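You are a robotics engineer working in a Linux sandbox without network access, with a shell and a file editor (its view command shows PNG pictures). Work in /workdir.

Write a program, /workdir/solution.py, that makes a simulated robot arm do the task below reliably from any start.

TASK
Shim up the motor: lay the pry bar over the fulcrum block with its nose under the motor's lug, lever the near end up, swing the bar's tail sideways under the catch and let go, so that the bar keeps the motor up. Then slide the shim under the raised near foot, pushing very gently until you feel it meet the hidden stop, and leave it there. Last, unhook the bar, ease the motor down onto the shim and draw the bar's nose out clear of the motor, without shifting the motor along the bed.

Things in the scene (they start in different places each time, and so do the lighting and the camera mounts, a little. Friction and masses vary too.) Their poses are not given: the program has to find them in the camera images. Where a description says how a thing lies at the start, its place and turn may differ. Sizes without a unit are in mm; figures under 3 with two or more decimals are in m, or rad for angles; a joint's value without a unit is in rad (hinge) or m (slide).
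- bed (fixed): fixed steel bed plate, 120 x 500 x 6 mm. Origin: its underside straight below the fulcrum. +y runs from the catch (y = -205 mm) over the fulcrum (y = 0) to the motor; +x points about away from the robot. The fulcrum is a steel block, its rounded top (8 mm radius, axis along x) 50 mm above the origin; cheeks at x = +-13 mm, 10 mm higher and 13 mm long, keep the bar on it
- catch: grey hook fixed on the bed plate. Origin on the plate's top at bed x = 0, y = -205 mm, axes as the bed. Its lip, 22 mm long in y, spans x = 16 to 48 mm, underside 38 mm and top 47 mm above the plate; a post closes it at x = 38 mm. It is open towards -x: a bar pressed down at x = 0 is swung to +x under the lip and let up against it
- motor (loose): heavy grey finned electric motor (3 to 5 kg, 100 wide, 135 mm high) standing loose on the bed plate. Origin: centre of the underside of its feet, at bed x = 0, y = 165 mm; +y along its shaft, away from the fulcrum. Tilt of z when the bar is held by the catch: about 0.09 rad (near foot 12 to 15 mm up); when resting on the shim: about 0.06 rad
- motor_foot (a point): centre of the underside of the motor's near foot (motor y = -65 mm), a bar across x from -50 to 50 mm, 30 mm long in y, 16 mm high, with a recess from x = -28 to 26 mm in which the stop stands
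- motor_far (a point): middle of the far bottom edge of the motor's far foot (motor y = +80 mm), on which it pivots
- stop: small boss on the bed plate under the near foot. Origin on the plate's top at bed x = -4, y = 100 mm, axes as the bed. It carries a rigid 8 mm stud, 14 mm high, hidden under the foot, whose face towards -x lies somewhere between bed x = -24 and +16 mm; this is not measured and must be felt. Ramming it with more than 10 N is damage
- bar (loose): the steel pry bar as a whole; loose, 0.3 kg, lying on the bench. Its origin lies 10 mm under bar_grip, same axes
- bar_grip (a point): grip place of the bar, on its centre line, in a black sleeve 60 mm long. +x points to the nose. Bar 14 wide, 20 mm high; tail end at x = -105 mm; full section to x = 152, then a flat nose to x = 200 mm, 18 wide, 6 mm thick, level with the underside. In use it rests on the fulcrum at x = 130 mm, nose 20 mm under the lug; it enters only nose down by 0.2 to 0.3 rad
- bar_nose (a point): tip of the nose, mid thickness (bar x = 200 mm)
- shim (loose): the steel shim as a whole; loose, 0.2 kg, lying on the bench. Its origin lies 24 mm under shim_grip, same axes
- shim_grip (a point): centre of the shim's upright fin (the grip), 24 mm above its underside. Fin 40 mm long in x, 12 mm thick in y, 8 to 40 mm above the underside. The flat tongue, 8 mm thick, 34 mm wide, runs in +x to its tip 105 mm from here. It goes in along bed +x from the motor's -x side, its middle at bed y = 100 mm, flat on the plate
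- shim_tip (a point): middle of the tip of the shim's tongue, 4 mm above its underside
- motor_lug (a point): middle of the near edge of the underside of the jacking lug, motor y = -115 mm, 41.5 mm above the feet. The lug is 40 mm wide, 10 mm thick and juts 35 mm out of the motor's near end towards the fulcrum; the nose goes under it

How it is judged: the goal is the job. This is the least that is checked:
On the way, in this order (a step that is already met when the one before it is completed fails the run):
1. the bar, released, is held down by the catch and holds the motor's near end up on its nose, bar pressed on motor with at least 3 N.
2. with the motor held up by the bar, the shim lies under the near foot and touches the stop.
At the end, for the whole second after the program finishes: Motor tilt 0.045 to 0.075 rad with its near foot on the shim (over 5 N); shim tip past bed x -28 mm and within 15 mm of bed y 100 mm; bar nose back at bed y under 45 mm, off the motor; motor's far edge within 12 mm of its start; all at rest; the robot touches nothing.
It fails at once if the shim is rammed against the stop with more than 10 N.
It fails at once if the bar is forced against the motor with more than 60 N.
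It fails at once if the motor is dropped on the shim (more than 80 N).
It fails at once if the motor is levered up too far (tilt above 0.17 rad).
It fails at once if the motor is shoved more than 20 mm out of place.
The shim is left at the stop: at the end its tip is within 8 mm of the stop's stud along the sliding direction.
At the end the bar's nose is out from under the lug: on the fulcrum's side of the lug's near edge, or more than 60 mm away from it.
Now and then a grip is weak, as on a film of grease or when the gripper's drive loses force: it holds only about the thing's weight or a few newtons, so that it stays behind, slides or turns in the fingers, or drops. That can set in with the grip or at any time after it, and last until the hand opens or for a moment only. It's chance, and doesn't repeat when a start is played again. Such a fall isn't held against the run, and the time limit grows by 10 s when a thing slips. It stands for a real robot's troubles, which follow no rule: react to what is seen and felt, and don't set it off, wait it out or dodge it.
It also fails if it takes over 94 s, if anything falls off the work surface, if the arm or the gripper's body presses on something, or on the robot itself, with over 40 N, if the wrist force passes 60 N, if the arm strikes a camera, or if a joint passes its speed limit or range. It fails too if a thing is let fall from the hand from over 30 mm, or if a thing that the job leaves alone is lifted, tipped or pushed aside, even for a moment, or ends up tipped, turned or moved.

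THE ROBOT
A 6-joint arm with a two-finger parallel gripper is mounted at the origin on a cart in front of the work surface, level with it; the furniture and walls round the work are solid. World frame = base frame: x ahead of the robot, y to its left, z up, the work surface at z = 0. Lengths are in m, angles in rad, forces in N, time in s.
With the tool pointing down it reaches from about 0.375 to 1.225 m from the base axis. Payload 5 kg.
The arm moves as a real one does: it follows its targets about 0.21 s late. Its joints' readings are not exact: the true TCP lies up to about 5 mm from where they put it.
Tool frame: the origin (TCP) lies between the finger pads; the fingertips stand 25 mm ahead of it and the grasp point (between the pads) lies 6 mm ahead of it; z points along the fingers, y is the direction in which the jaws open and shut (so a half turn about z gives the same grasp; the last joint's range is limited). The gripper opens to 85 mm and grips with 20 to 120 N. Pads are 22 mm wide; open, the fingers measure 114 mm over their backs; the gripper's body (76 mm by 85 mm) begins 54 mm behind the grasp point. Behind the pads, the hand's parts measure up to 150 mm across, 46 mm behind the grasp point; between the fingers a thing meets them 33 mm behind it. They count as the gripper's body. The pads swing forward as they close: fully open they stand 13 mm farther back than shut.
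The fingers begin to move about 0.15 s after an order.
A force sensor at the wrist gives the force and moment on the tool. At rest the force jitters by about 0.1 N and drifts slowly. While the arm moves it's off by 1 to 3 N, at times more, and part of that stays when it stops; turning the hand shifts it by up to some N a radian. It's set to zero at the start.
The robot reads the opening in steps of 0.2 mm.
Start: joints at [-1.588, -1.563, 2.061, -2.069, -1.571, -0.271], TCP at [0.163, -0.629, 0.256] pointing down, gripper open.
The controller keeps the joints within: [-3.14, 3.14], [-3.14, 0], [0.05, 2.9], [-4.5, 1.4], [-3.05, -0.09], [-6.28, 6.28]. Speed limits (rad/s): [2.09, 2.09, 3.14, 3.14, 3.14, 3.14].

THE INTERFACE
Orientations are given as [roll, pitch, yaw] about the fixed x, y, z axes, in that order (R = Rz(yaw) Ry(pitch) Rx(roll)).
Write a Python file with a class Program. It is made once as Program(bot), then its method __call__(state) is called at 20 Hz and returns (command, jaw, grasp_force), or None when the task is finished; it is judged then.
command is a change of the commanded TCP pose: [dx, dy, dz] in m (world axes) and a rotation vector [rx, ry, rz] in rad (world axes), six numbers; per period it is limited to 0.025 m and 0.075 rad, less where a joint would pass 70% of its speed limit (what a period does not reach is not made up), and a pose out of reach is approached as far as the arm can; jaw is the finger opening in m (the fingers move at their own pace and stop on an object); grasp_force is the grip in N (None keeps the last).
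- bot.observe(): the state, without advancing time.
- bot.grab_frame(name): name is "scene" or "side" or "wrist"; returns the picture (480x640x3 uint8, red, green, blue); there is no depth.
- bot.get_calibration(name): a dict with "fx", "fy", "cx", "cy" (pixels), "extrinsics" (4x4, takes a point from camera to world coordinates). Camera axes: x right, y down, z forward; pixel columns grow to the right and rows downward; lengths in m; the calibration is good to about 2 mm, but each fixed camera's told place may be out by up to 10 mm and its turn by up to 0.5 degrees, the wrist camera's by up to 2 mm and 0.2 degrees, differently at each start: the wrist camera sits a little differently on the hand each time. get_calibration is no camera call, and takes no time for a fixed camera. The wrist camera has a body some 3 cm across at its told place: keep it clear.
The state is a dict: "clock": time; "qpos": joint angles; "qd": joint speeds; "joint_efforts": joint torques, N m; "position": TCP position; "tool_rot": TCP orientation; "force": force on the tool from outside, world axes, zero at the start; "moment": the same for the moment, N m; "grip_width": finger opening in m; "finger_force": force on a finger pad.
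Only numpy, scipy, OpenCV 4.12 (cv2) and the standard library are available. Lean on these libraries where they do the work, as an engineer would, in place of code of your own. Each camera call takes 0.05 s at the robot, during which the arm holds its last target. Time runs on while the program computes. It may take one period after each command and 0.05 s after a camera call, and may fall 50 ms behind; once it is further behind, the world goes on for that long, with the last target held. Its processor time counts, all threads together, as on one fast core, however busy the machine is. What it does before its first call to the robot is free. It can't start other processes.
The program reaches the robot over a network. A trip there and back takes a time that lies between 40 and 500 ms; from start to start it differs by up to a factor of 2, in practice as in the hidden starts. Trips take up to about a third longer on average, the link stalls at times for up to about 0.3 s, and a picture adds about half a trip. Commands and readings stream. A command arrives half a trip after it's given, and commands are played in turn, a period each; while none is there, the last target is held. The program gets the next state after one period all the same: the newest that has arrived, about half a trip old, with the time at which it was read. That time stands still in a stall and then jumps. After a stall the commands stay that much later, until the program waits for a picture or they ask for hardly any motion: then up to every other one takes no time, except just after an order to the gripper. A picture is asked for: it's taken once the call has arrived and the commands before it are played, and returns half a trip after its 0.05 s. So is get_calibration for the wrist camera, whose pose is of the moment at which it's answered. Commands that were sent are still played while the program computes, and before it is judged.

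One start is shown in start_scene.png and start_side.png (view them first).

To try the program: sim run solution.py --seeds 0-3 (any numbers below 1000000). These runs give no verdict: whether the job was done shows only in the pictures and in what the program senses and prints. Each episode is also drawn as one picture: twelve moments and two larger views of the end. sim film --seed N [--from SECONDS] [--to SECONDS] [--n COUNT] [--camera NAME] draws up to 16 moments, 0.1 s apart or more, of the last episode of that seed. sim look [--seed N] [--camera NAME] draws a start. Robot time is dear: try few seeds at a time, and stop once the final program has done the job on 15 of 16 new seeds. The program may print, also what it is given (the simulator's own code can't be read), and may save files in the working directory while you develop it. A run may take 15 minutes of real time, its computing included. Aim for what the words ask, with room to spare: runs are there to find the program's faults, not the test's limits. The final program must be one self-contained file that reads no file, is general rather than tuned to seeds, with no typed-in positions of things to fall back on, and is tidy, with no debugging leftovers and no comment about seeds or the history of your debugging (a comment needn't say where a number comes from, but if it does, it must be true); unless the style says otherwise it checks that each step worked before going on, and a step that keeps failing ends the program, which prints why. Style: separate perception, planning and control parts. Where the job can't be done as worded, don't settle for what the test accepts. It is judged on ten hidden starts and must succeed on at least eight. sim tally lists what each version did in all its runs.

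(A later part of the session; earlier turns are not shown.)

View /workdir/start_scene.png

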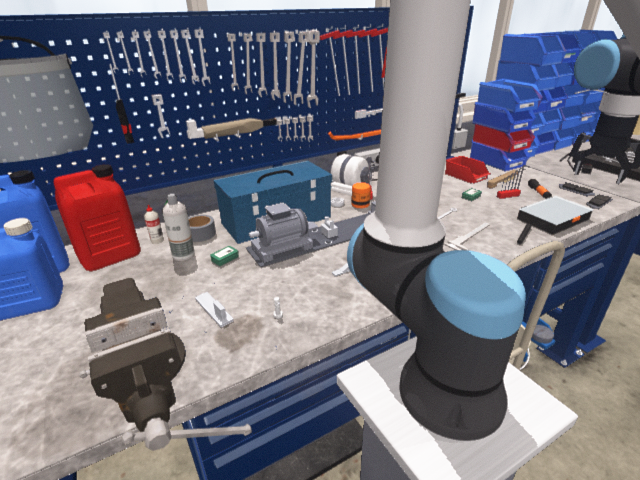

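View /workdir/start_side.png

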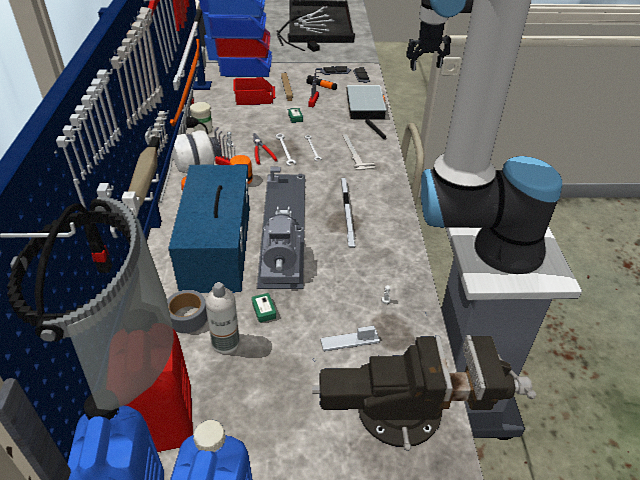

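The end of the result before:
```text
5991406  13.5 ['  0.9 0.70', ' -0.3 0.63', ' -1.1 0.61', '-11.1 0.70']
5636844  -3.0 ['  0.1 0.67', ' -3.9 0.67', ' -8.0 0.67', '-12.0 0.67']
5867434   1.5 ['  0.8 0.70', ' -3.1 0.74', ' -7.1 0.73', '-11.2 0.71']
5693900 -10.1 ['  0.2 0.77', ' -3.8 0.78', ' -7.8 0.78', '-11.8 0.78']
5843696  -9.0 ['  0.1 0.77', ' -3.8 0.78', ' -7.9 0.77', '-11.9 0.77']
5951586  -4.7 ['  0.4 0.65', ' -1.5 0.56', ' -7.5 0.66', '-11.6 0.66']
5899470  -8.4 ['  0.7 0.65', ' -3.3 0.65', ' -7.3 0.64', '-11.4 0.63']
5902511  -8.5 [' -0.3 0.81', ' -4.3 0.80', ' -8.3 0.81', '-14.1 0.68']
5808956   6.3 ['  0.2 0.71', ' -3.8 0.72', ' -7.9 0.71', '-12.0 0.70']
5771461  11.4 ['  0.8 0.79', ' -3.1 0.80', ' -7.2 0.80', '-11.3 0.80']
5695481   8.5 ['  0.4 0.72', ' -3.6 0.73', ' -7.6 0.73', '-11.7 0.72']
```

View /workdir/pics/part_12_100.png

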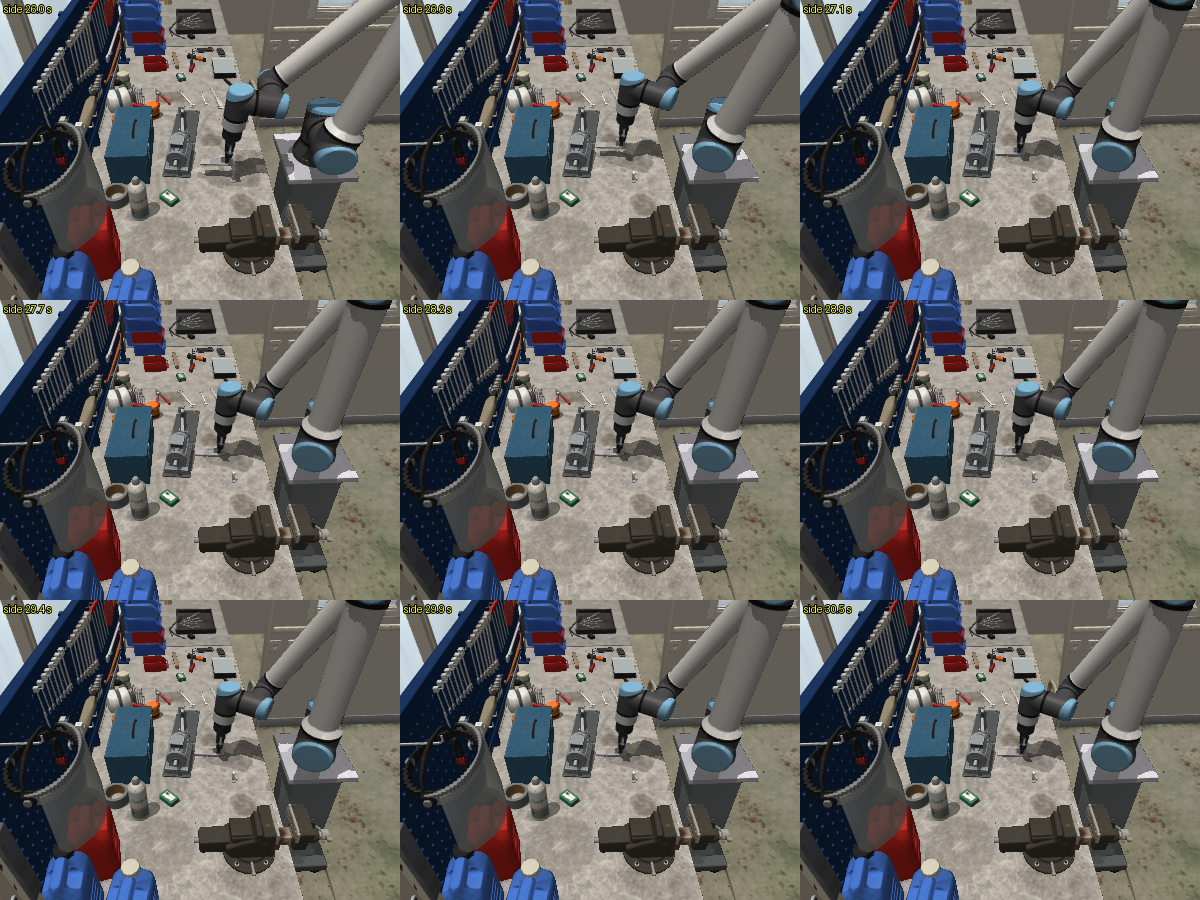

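```bash
cd /workdir && md5sum solution.py; sim run solution.py --seeds 104-107
```

```text
0c44c6cc88f09dbe1533ed4e1de8dc43  solution.py
seed 104: ran (72.38 s, 1.12 s of it while the program computed)
  peaks (forces smoothed over 0.04 s; joint_speed as a share of its limit): {'wrist_N': 19.22, 'joint_speed': 0.55}
  printed:
      4.4 s  bed seen with support 0.76, bar with 0.68
     18.5 s  the catch holds the bar, and the bar holds the motor up
     21.4 s  shim seen with support 0.67
     28.4 s  trouble in placing the shim: the shim caught on its way under the foot
     31.4 s  shim seen with support 0.65
     58.3 s  stop felt at bed x = -5.6 mm; shim's tip seen at -4.9 mm, -0.1 mm off its track, with support 0.66
     71.0 s  done: the motor rests on the shim and the bar is clear
seed 105: ran (65.53 s, 0.88 s of it while the program computed)
  peaks (forces smoothed over 0.04 s; joint_speed as a share of its limit): {'wrist_N': 21.89, 'joint_speed': 0.51}
  printed:
      4.8 s  bed seen with support 0.81, bar with 0.71
     19.6 s  the catch holds the bar, and the bar holds the motor up
     22.9 s  shim seen with support 0.75
     51.7 s  stop felt at bed x = -3.0 mm; shim's tip seen at -3.2 mm, 3.1 mm off its track, with support 0.72
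     64.2 s  done: the motor rests on the shim and the bar is clear
seed 106: stopped at 23.93 s: the arm or the gripper's body pressed on something with over 40 N (gripper body on bench_vise_c9) (23.93 s, 0.71 s of it while the program computed)
  peaks (forces smoothed over 0.04 s; joint_speed as a share of its limit): {'wrist_N': 42.03, 'joint_speed': 0.57}
  printed:
      5.0 s  bed seen with support 0.71, bar with 0.67
     19.6 s  the catch holds the bar, and the bar holds the motor up
     22.8 s  shim seen with support 0.72
seed 107: ran (73.0 s, 1.04 s of it while the program computed)
  peaks (forces smoothed over 0.04 s; joint_speed as a share of its limit): {'wrist_N': 17.46, 'joint_speed': 0.58}
  printed:
      4.8 s  bed seen with support 0.76, bar with 0.72
     19.1 s  the catch holds the bar, and the bar holds the motor up
     22.1 s  shim seen with support 0.82
     59.1 s  stop felt at bed x = 14.1 mm; shim's tip seen at 14.5 mm, 1.2 mm off its track, with support 0.74
     71.6 s  done: the motor rests on the shim and the bar is clear
seed 104 drawn, picture: /workdir/pics/film_123_104.png
seed 105 drawn, picture: /workdir/pics/film_123_105.png
seed 106 drawn, picture: /workdir/pics/film_123_106.png
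seed 107 drawn, picture: /workdir/pics/film_123_107.png
4 run
```

View /workdir/pics/film_123_106.png

```bash
cd /workdir && sim film --seed 106 --from 23.7 --to 23.93 --n 2 --camera scene; sim film --seed 106 --from 23.7 --to 23.93 --n 2 --camera side;  sim film --seed 106 --from 22.7 --to 23.93 --n 2 --camera wrist; python3 -c "
import cv2,glob,os,numpy as np
f=sorted(glob.glob('pics/part_*_106.png'),key=os.path.getmtime)
a,b,c=[cv2.imread(x) for x in f]
z=lambda i:cv2.resize(i,(600,600),interpolation=cv2.INTER_CUBIC)
cv2.imwrite('data/m.png',np.vstack([np.hstack([z(a[150:390,650:890]),z(b[170:410,800:1040])]),c]))"; cat dev/t1.py
```

View /workdir/data/m.png

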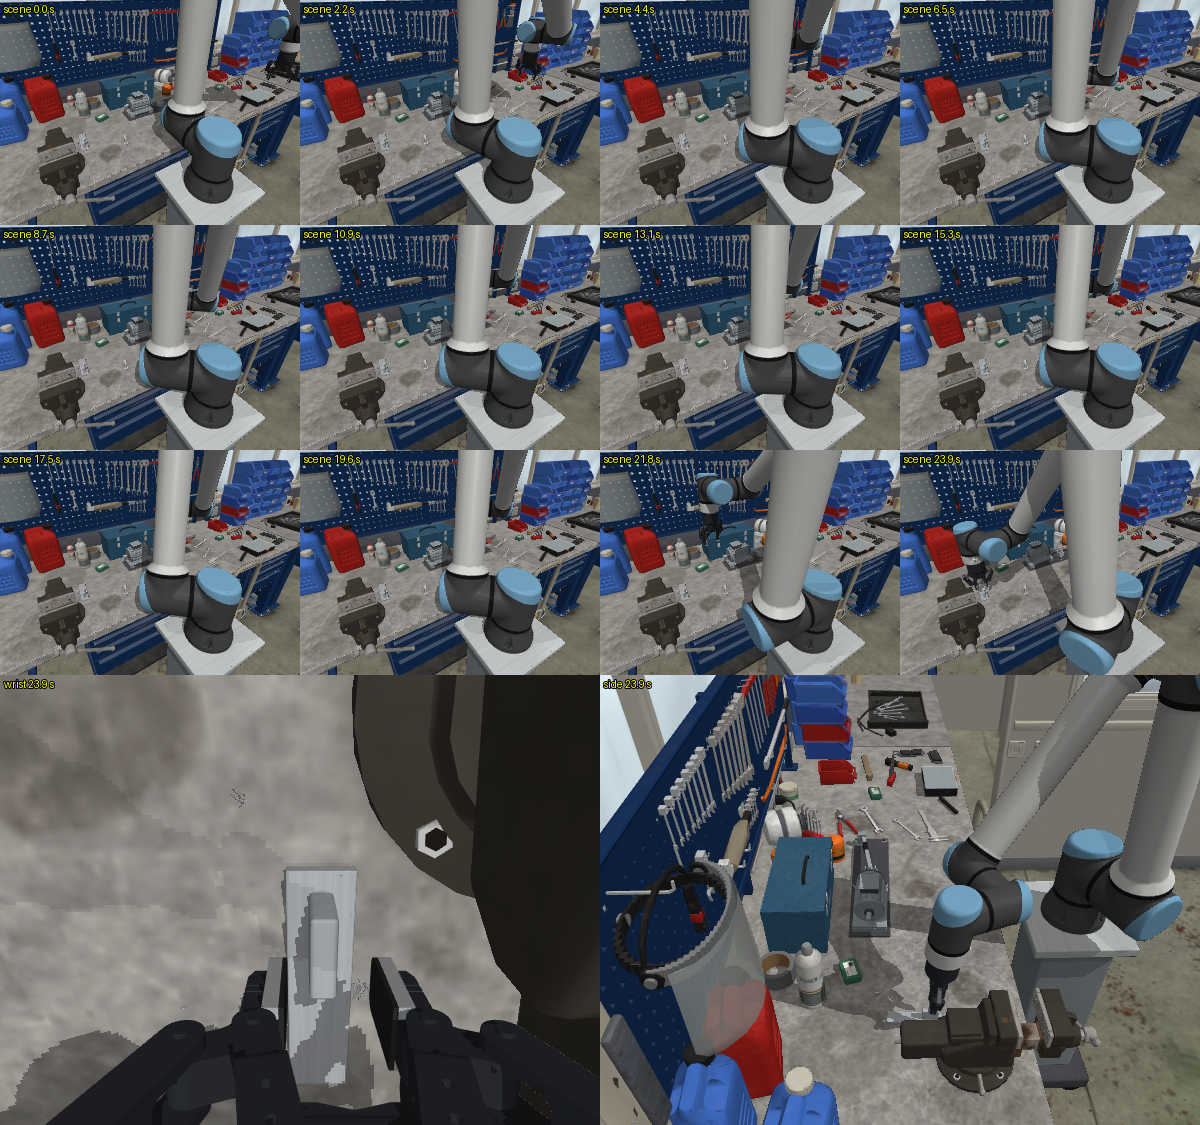

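```text
picture: /workdir/pics/part_13_106.png
picture: /workdir/pics/part_14_106.png
picture: /workdir/pics/part_15_106.png
exec(open('/workdir/dev/tools.py').read())
ims=[]
for f in sorted(glob.glob('data/start_*')):
    d=pickle.load(open(f,'rb'));t=time.process_time();v=View(*d['side']);w=View(*d['scene'])
    bed=find_on_bench(BED,[v],np.arange(-.5,.51,.025),3);ig=(BED,bed[0].pose)
    r=[bed,find_on_bench(BAR,[v],np.pi/2+np.arange(-.8,.81,.04),8,ig),find_on_bench(SHIM,[v],np.arange(-1,1.01,.07),8,ig),find_on_bench(SHIM,[w],np.arange(-1,1.01,.07),8,ig)]
    print('%.2f'%(time.process_time()-t),*[(s[0].pose[:2,3],round(float(angles(s[0].pose)[2]),2),np.array([x.support for x in s[:2]]).round(2)) for s in r])
    ims.append(draw(w,[(SHIM,r[3][0].pose)])[380:780,260:760])
mont(ims[:20],4)
```

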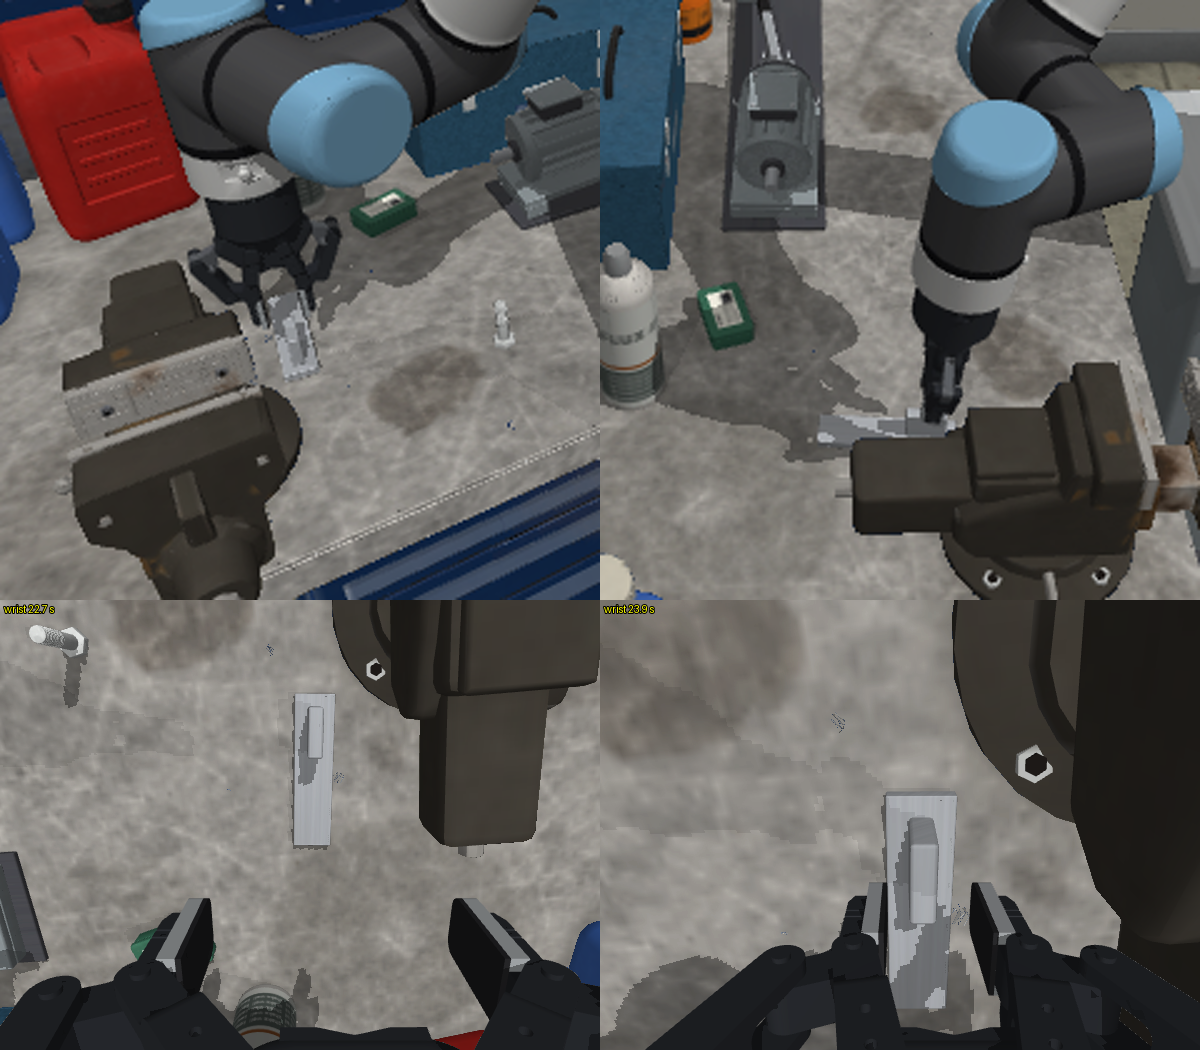

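```bash
cd /workdir && cat > dev/t10.py <<'E'
exec(open('dev/t3.py').read());ims=[];R=[]
for f in sorted(glob.glob('data/start_*')):
    d=pickle.load(open(f,'rb'));v=View(*d['side']);w=View(*d['scene'])
    bed=find_on_bench(BED,[v],np.arange(-.5,.51,.025),3)[0].pose;ig=(BED,bed)
    s=find_on_bench(SHIM,[v,w],np.arange(-1,1.01,.07),8,ig)[0].pose
    b=find_on_bench(BAR,[v],np.pi/2+np.arange(-.8,.81,.04),8,ig)[0].pose
    R.append(np.r_[s[:2,3],angles(s)[2],bed[:2,3],angles(bed)[2],(inverse(bed)@s)[:2,3],(inverse(bed)@b)[:2,3],angles(inverse(bed)@b)[2]])
R=np.array(R);print(R[np.argsort(R[:,1])])
for n in '5991406 5636844 5867434 5693900 5843696 5951586 5899470 5902511 5808956 5771461 5695481 tilt'.split():
    S,V=load(n);v=max(V[2:],key=lambda v:v.eye[1]);print(n,fmt(v.hand[0]),v.eye)
    ims.append(cv2.putText((255*(v.picture[...,::-1]/255.)**.6).astype(np.uint8).copy(),n,(5,20),0,.7,(0,255,255),2))
mont(ims,3)
E
python3 dev/t10.py
```

View /workdir/data/m.png

```text
[[ 0.452  0.229 -0.329  0.616 -0.099 -0.101 -0.197  0.31  -0.131 -0.1    1.758]
 [ 0.445  0.239 -0.311  0.611 -0.129  0.012 -0.161  0.369 -0.144 -0.127  1.625]
 [ 0.418  0.239 -0.145  0.627 -0.103  0.044 -0.193  0.351 -0.156 -0.134  1.643]
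 [ 0.505  0.241  0.063  0.592 -0.106 -0.036 -0.099  0.343 -0.145 -0.122  1.676]
 [ 0.427  0.244  0.311  0.577 -0.107 -0.057 -0.17   0.342 -0.111 -0.203  1.71 ]
 [ 0.501  0.246  0.296  0.612 -0.067 -0.067 -0.132  0.305 -0.147 -0.132  1.693]
 [ 0.445  0.247 -0.079  0.621 -0.06  -0.073 -0.198  0.293 -0.104 -0.13   1.68 ]
 [ 0.415  0.248  0.409  0.595 -0.076  0.079 -0.154  0.337 -0.148 -0.164  1.593]
 [ 0.448  0.249  0.276  0.575 -0.127 -0.04  -0.142  0.371 -0.146 -0.125  1.486]
 [ 0.468  0.265 -0.135  0.622 -0.171 -0.128 -0.209  0.413 -0.153 -0.071  1.428]
 [ 0.444  0.274 -0.091  0.618 -0.076  0.061 -0.153  0.36  -0.205 -0.147  1.453]
 [ 0.506  0.275  0.057  0.615 -0.07  -0.083 -0.137  0.335 -0.153 -0.142  1.35 ]
 [ 0.481  0.277  0.317  0.615 -0.042 -0.119 -0.171  0.301 -0.112 -0.204  1.994]
 [ 0.467  0.28  -0.373  0.586 -0.127 -0.046 -0.138  0.401 -0.126 -0.113  1.736]
 [ 0.516  0.286  0.37   0.616 -0.136 -0.114 -0.147  0.408 -0.148 -0.052  1.807]
 [ 0.506  0.296  0.209  0.617 -0.178 -0.042 -0.13   0.469 -0.125 -0.104  1.57 ]
 [ 0.507  0.296  0.231  0.613 -0.152  0.02  -0.097  0.45  -0.18  -0.031  1.472]
 [ 0.425  0.298  0.611  0.625 -0.069  0.085 -0.168  0.383 -0.209 -0.141  1.427]
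 [ 0.511  0.298 -0.253  0.614 -0.033  0.084 -0.074  0.339 -0.229 -0.156  1.407]
 [ 0.412  0.306  0.237  0.621 -0.117 -0.097 -0.249  0.401 -0.127 -0.068  1.76 ]
 [ 0.462  0.308  0.374  0.618 -0.1    0.005 -0.154  0.408 -0.191 -0.127  1.467]
 [ 0.47   0.319  0.113  0.605 -0.081 -0.067 -0.161  0.39  -0.126 -0.156  1.734]
 [ 0.512  0.327  0.21   0.565 -0.079 -0.094 -0.091  0.399 -0.15  -0.13   1.425]
 [ 0.453  0.339 -0.357  0.592 -0.111 -0.129 -0.195  0.429 -0.129 -0.139  1.817]
 [ 0.466  0.344 -0.023  0.615 -0.116 -0.112 -0.199  0.44  -0.139 -0.081  1.743]
 [ 0.503  0.344 -0.095  0.643 -0.1    0.1   -0.094  0.456 -0.151 -0.125  1.679]
 [ 0.457  0.355  0.224  0.601 -0.082 -0.114 -0.192  0.418 -0.18  -0.142  1.489]
 [ 0.489  0.356  0.329  0.591 -0.111 -0.118 -0.157  0.453 -0.199 -0.145  1.333]
 [ 0.415  0.363  0.434  0.6   -0.132 -0.135 -0.25   0.466 -0.134 -0.066  1.933]
 [ 0.446  0.445 -0.086  0.587 -0.14  -0.055 -0.173  0.577 -0.129 -0.151  1.501]]
5991406 [487.5 325.2 248.5] [ 3.142  0.    -2.831] [0.418 0.292 0.366]
5636844 [484.9 243.7 251.2] [3.142 0.    3.063] [0.407 0.239 0.369]
5867434 [505.8 342.6 249.4] [-3.142 -0.     3.116] [0.429 0.334 0.367]
5693900 [552.9 300.6 248.6] [ 3.142  0.    -2.771] [0.485 0.263 0.366]
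5843696 [545.7 277.5 252.6] [ 3.142 -0.    -3.084] [0.47  0.262 0.37 ]
5951586 [542.9 340.3 250.9] [3.142 0.    3.046] [0.465 0.337 0.368]
5899470 [539.1 257.3 251.5] [ 3.142 -0.    -2.846] [0.469 0.225 0.369]
5902511 [451.6 264.3 251.1] [ 3.142 -0.    -2.733] [0.385 0.224 0.368]
5808956 [458.2 320.4 252.1] [ 3.142  0.    -2.53 ] [0.401 0.268 0.369]
5771461 [450.8 315.7 249.1] [ 3.142  0.    -2.905] [0.379 0.287 0.366]
5695481 [507.4 260.  250.2] [3.142 0.    3.006] [0.43  0.26  0.368]
tilt [451.2 379.7 250.3] [ 3.142  0.    -2.705] [0.386 0.338 0.368]
```

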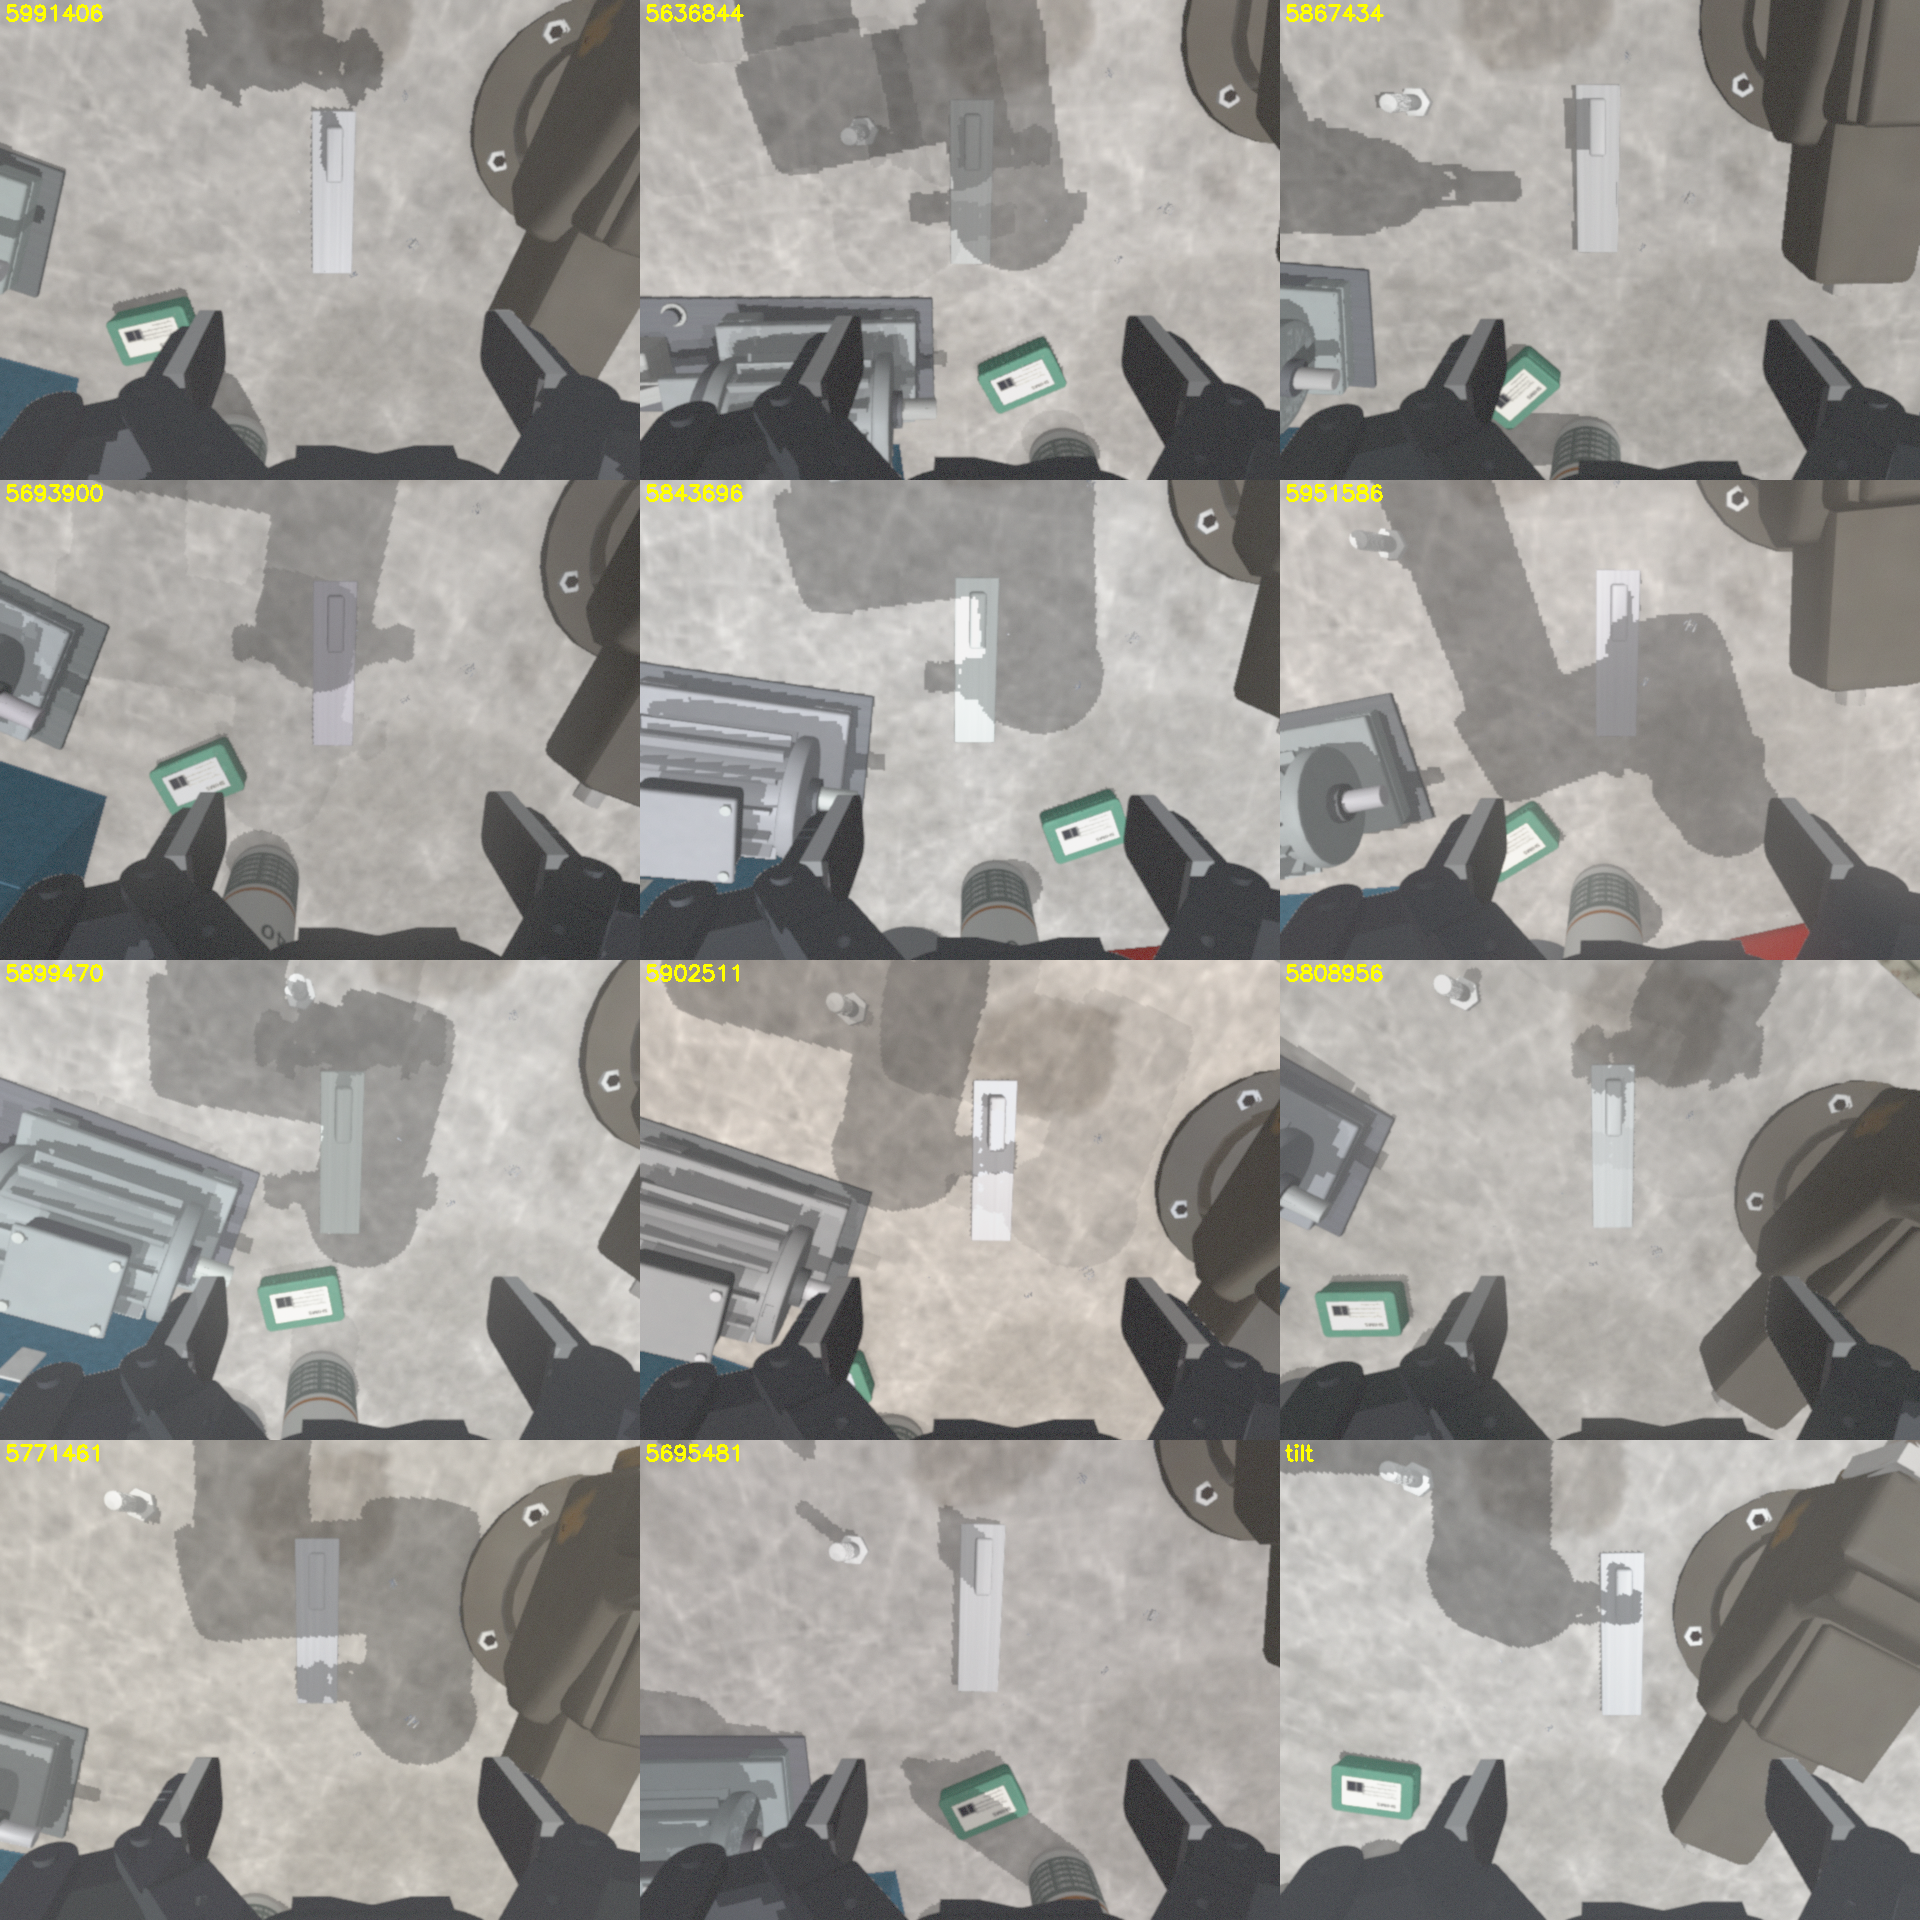

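```bash
cd /workdir && cat dev/grab.py; cat > dev/t11.py <<'E'
exec(open('dev/t3.py').read())
W={n:max(load(n)[1][2:],key=lambda v:v.eye[1]) for n in 'tilt 5867434 5951586 5991406 5808956 5771461 5693900'.split()}
def ray(v,p): d=v.camera[:3,:3]@np.r_[(np.array(p)-v.centre)/v.focal,1];return d/np.linalg.norm(d)
def tri(**k):
    A=0;b=0;L=[]
    for n,p in k.items():
        v=W[n.strip('_')];d=ray(v,p);M=np.eye(3)-np.outer(d,d);A=A+M;b=b+M@v.eye;L.append((M,v.eye))
    x=np.linalg.solve(A,b);return (x*1e3).round(0),[round(np.linalg.norm(M@(x-e))*1e3,1) for M,e in L]
print('bolt',tri(tilt=(413,196),_5867434=(463,85),_5951586=(457,18),_5991406=(497,161),_5808956=(476,241),_5693900=(570,102)))
print('anvil',tri(tilt=(475,278),_5867434=(582,120),_5951586=(587,8)))
print('slide',tri(tilt=(392,393),_5867434=(535,283),_5951586=(542,208),_5808956=(436,434),_5693900=(580,303)))
for n,v in W.items():
    print(n,fmt(find_near(SHIM,[v],[level(v.hand[0]@inverse(hand_over(.04,.25)),0)],.04,.2,LYING_FLAT).pose))
ims=[]
for f in sorted(glob.glob('data/start_*')):
    d=pickle.load(open(f,'rb'));v=View(*d['side']);w=View(*d['scene'])
    s=find_on_bench(SHIM,[v,w],np.arange(-1,1.01,.07),8)[0]
    if s.pose[1,3]>.35: print(f,fmt(s.pose),s.support);ims.append(draw(v,[(SHIM,s.pose)])[500:900,500:1100])
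mont(ims,2)
E
python3 dev/t11.py
```

View /workdir/data/m.png

```text
import pickle,time
class Program:
    def __init__(s,bot):
        d={n:(bot.grab_frame(n),bot.get_calibration(n)) for n in('side','scene','wrist')};d['st']=bot.observe()
        pickle.dump(d,open('/workdir/data/start_%d.pkl'%(d['side'][1]['extrinsics'][0][3]*1e7),'wb'))
    def __call__(s,st): return None
bolt (array([424., 438.,  20.]), [np.float64(1.5), np.float64(1.9), np.float64(0.7), np.float64(1.6), np.float64(1.6), np.float64(0.4)])
anvil (array([441., 461., 139.]), [np.float64(5.0), np.float64(4.0), np.float64(2.9)])
slide (array([543., 465., 107.]), [np.float64(0.9), np.float64(1.9), np.float64(1.5), np.float64(2.5), np.float64(1.7)])
tilt [418.7 372.   -0. ] [-0.    -0.     0.446]
5867434 [451.4 331.3  -0. ] [-0.    -0.    -0.032]
5951586 [493.3 347.5   0. ] [ 0.    -0.    -0.094]
5991406 [454.8 314.4  -0. ] [-0.     0.     0.304]
5808956 [427.  296.9  -0. ] [0.   0.   0.62]
5771461 [411.2 292.3  -0. ] [-0.     0.     0.233]
5693900 [513.7 285.6  -0. ] [0.    0.    0.366]
data/start_5628638.pkl [414.9 362.8  -0. ] [0.    0.    0.434] 0.8272140694245447
data/start_5666235.pkl [457.5 355.2  -0. ] [-0.    -0.     0.224] 0.8894030583433642
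data/start_5790281.pkl [488.9 356.4   0. ] [ 0.    -0.     0.329] 0.7683705473032197
```

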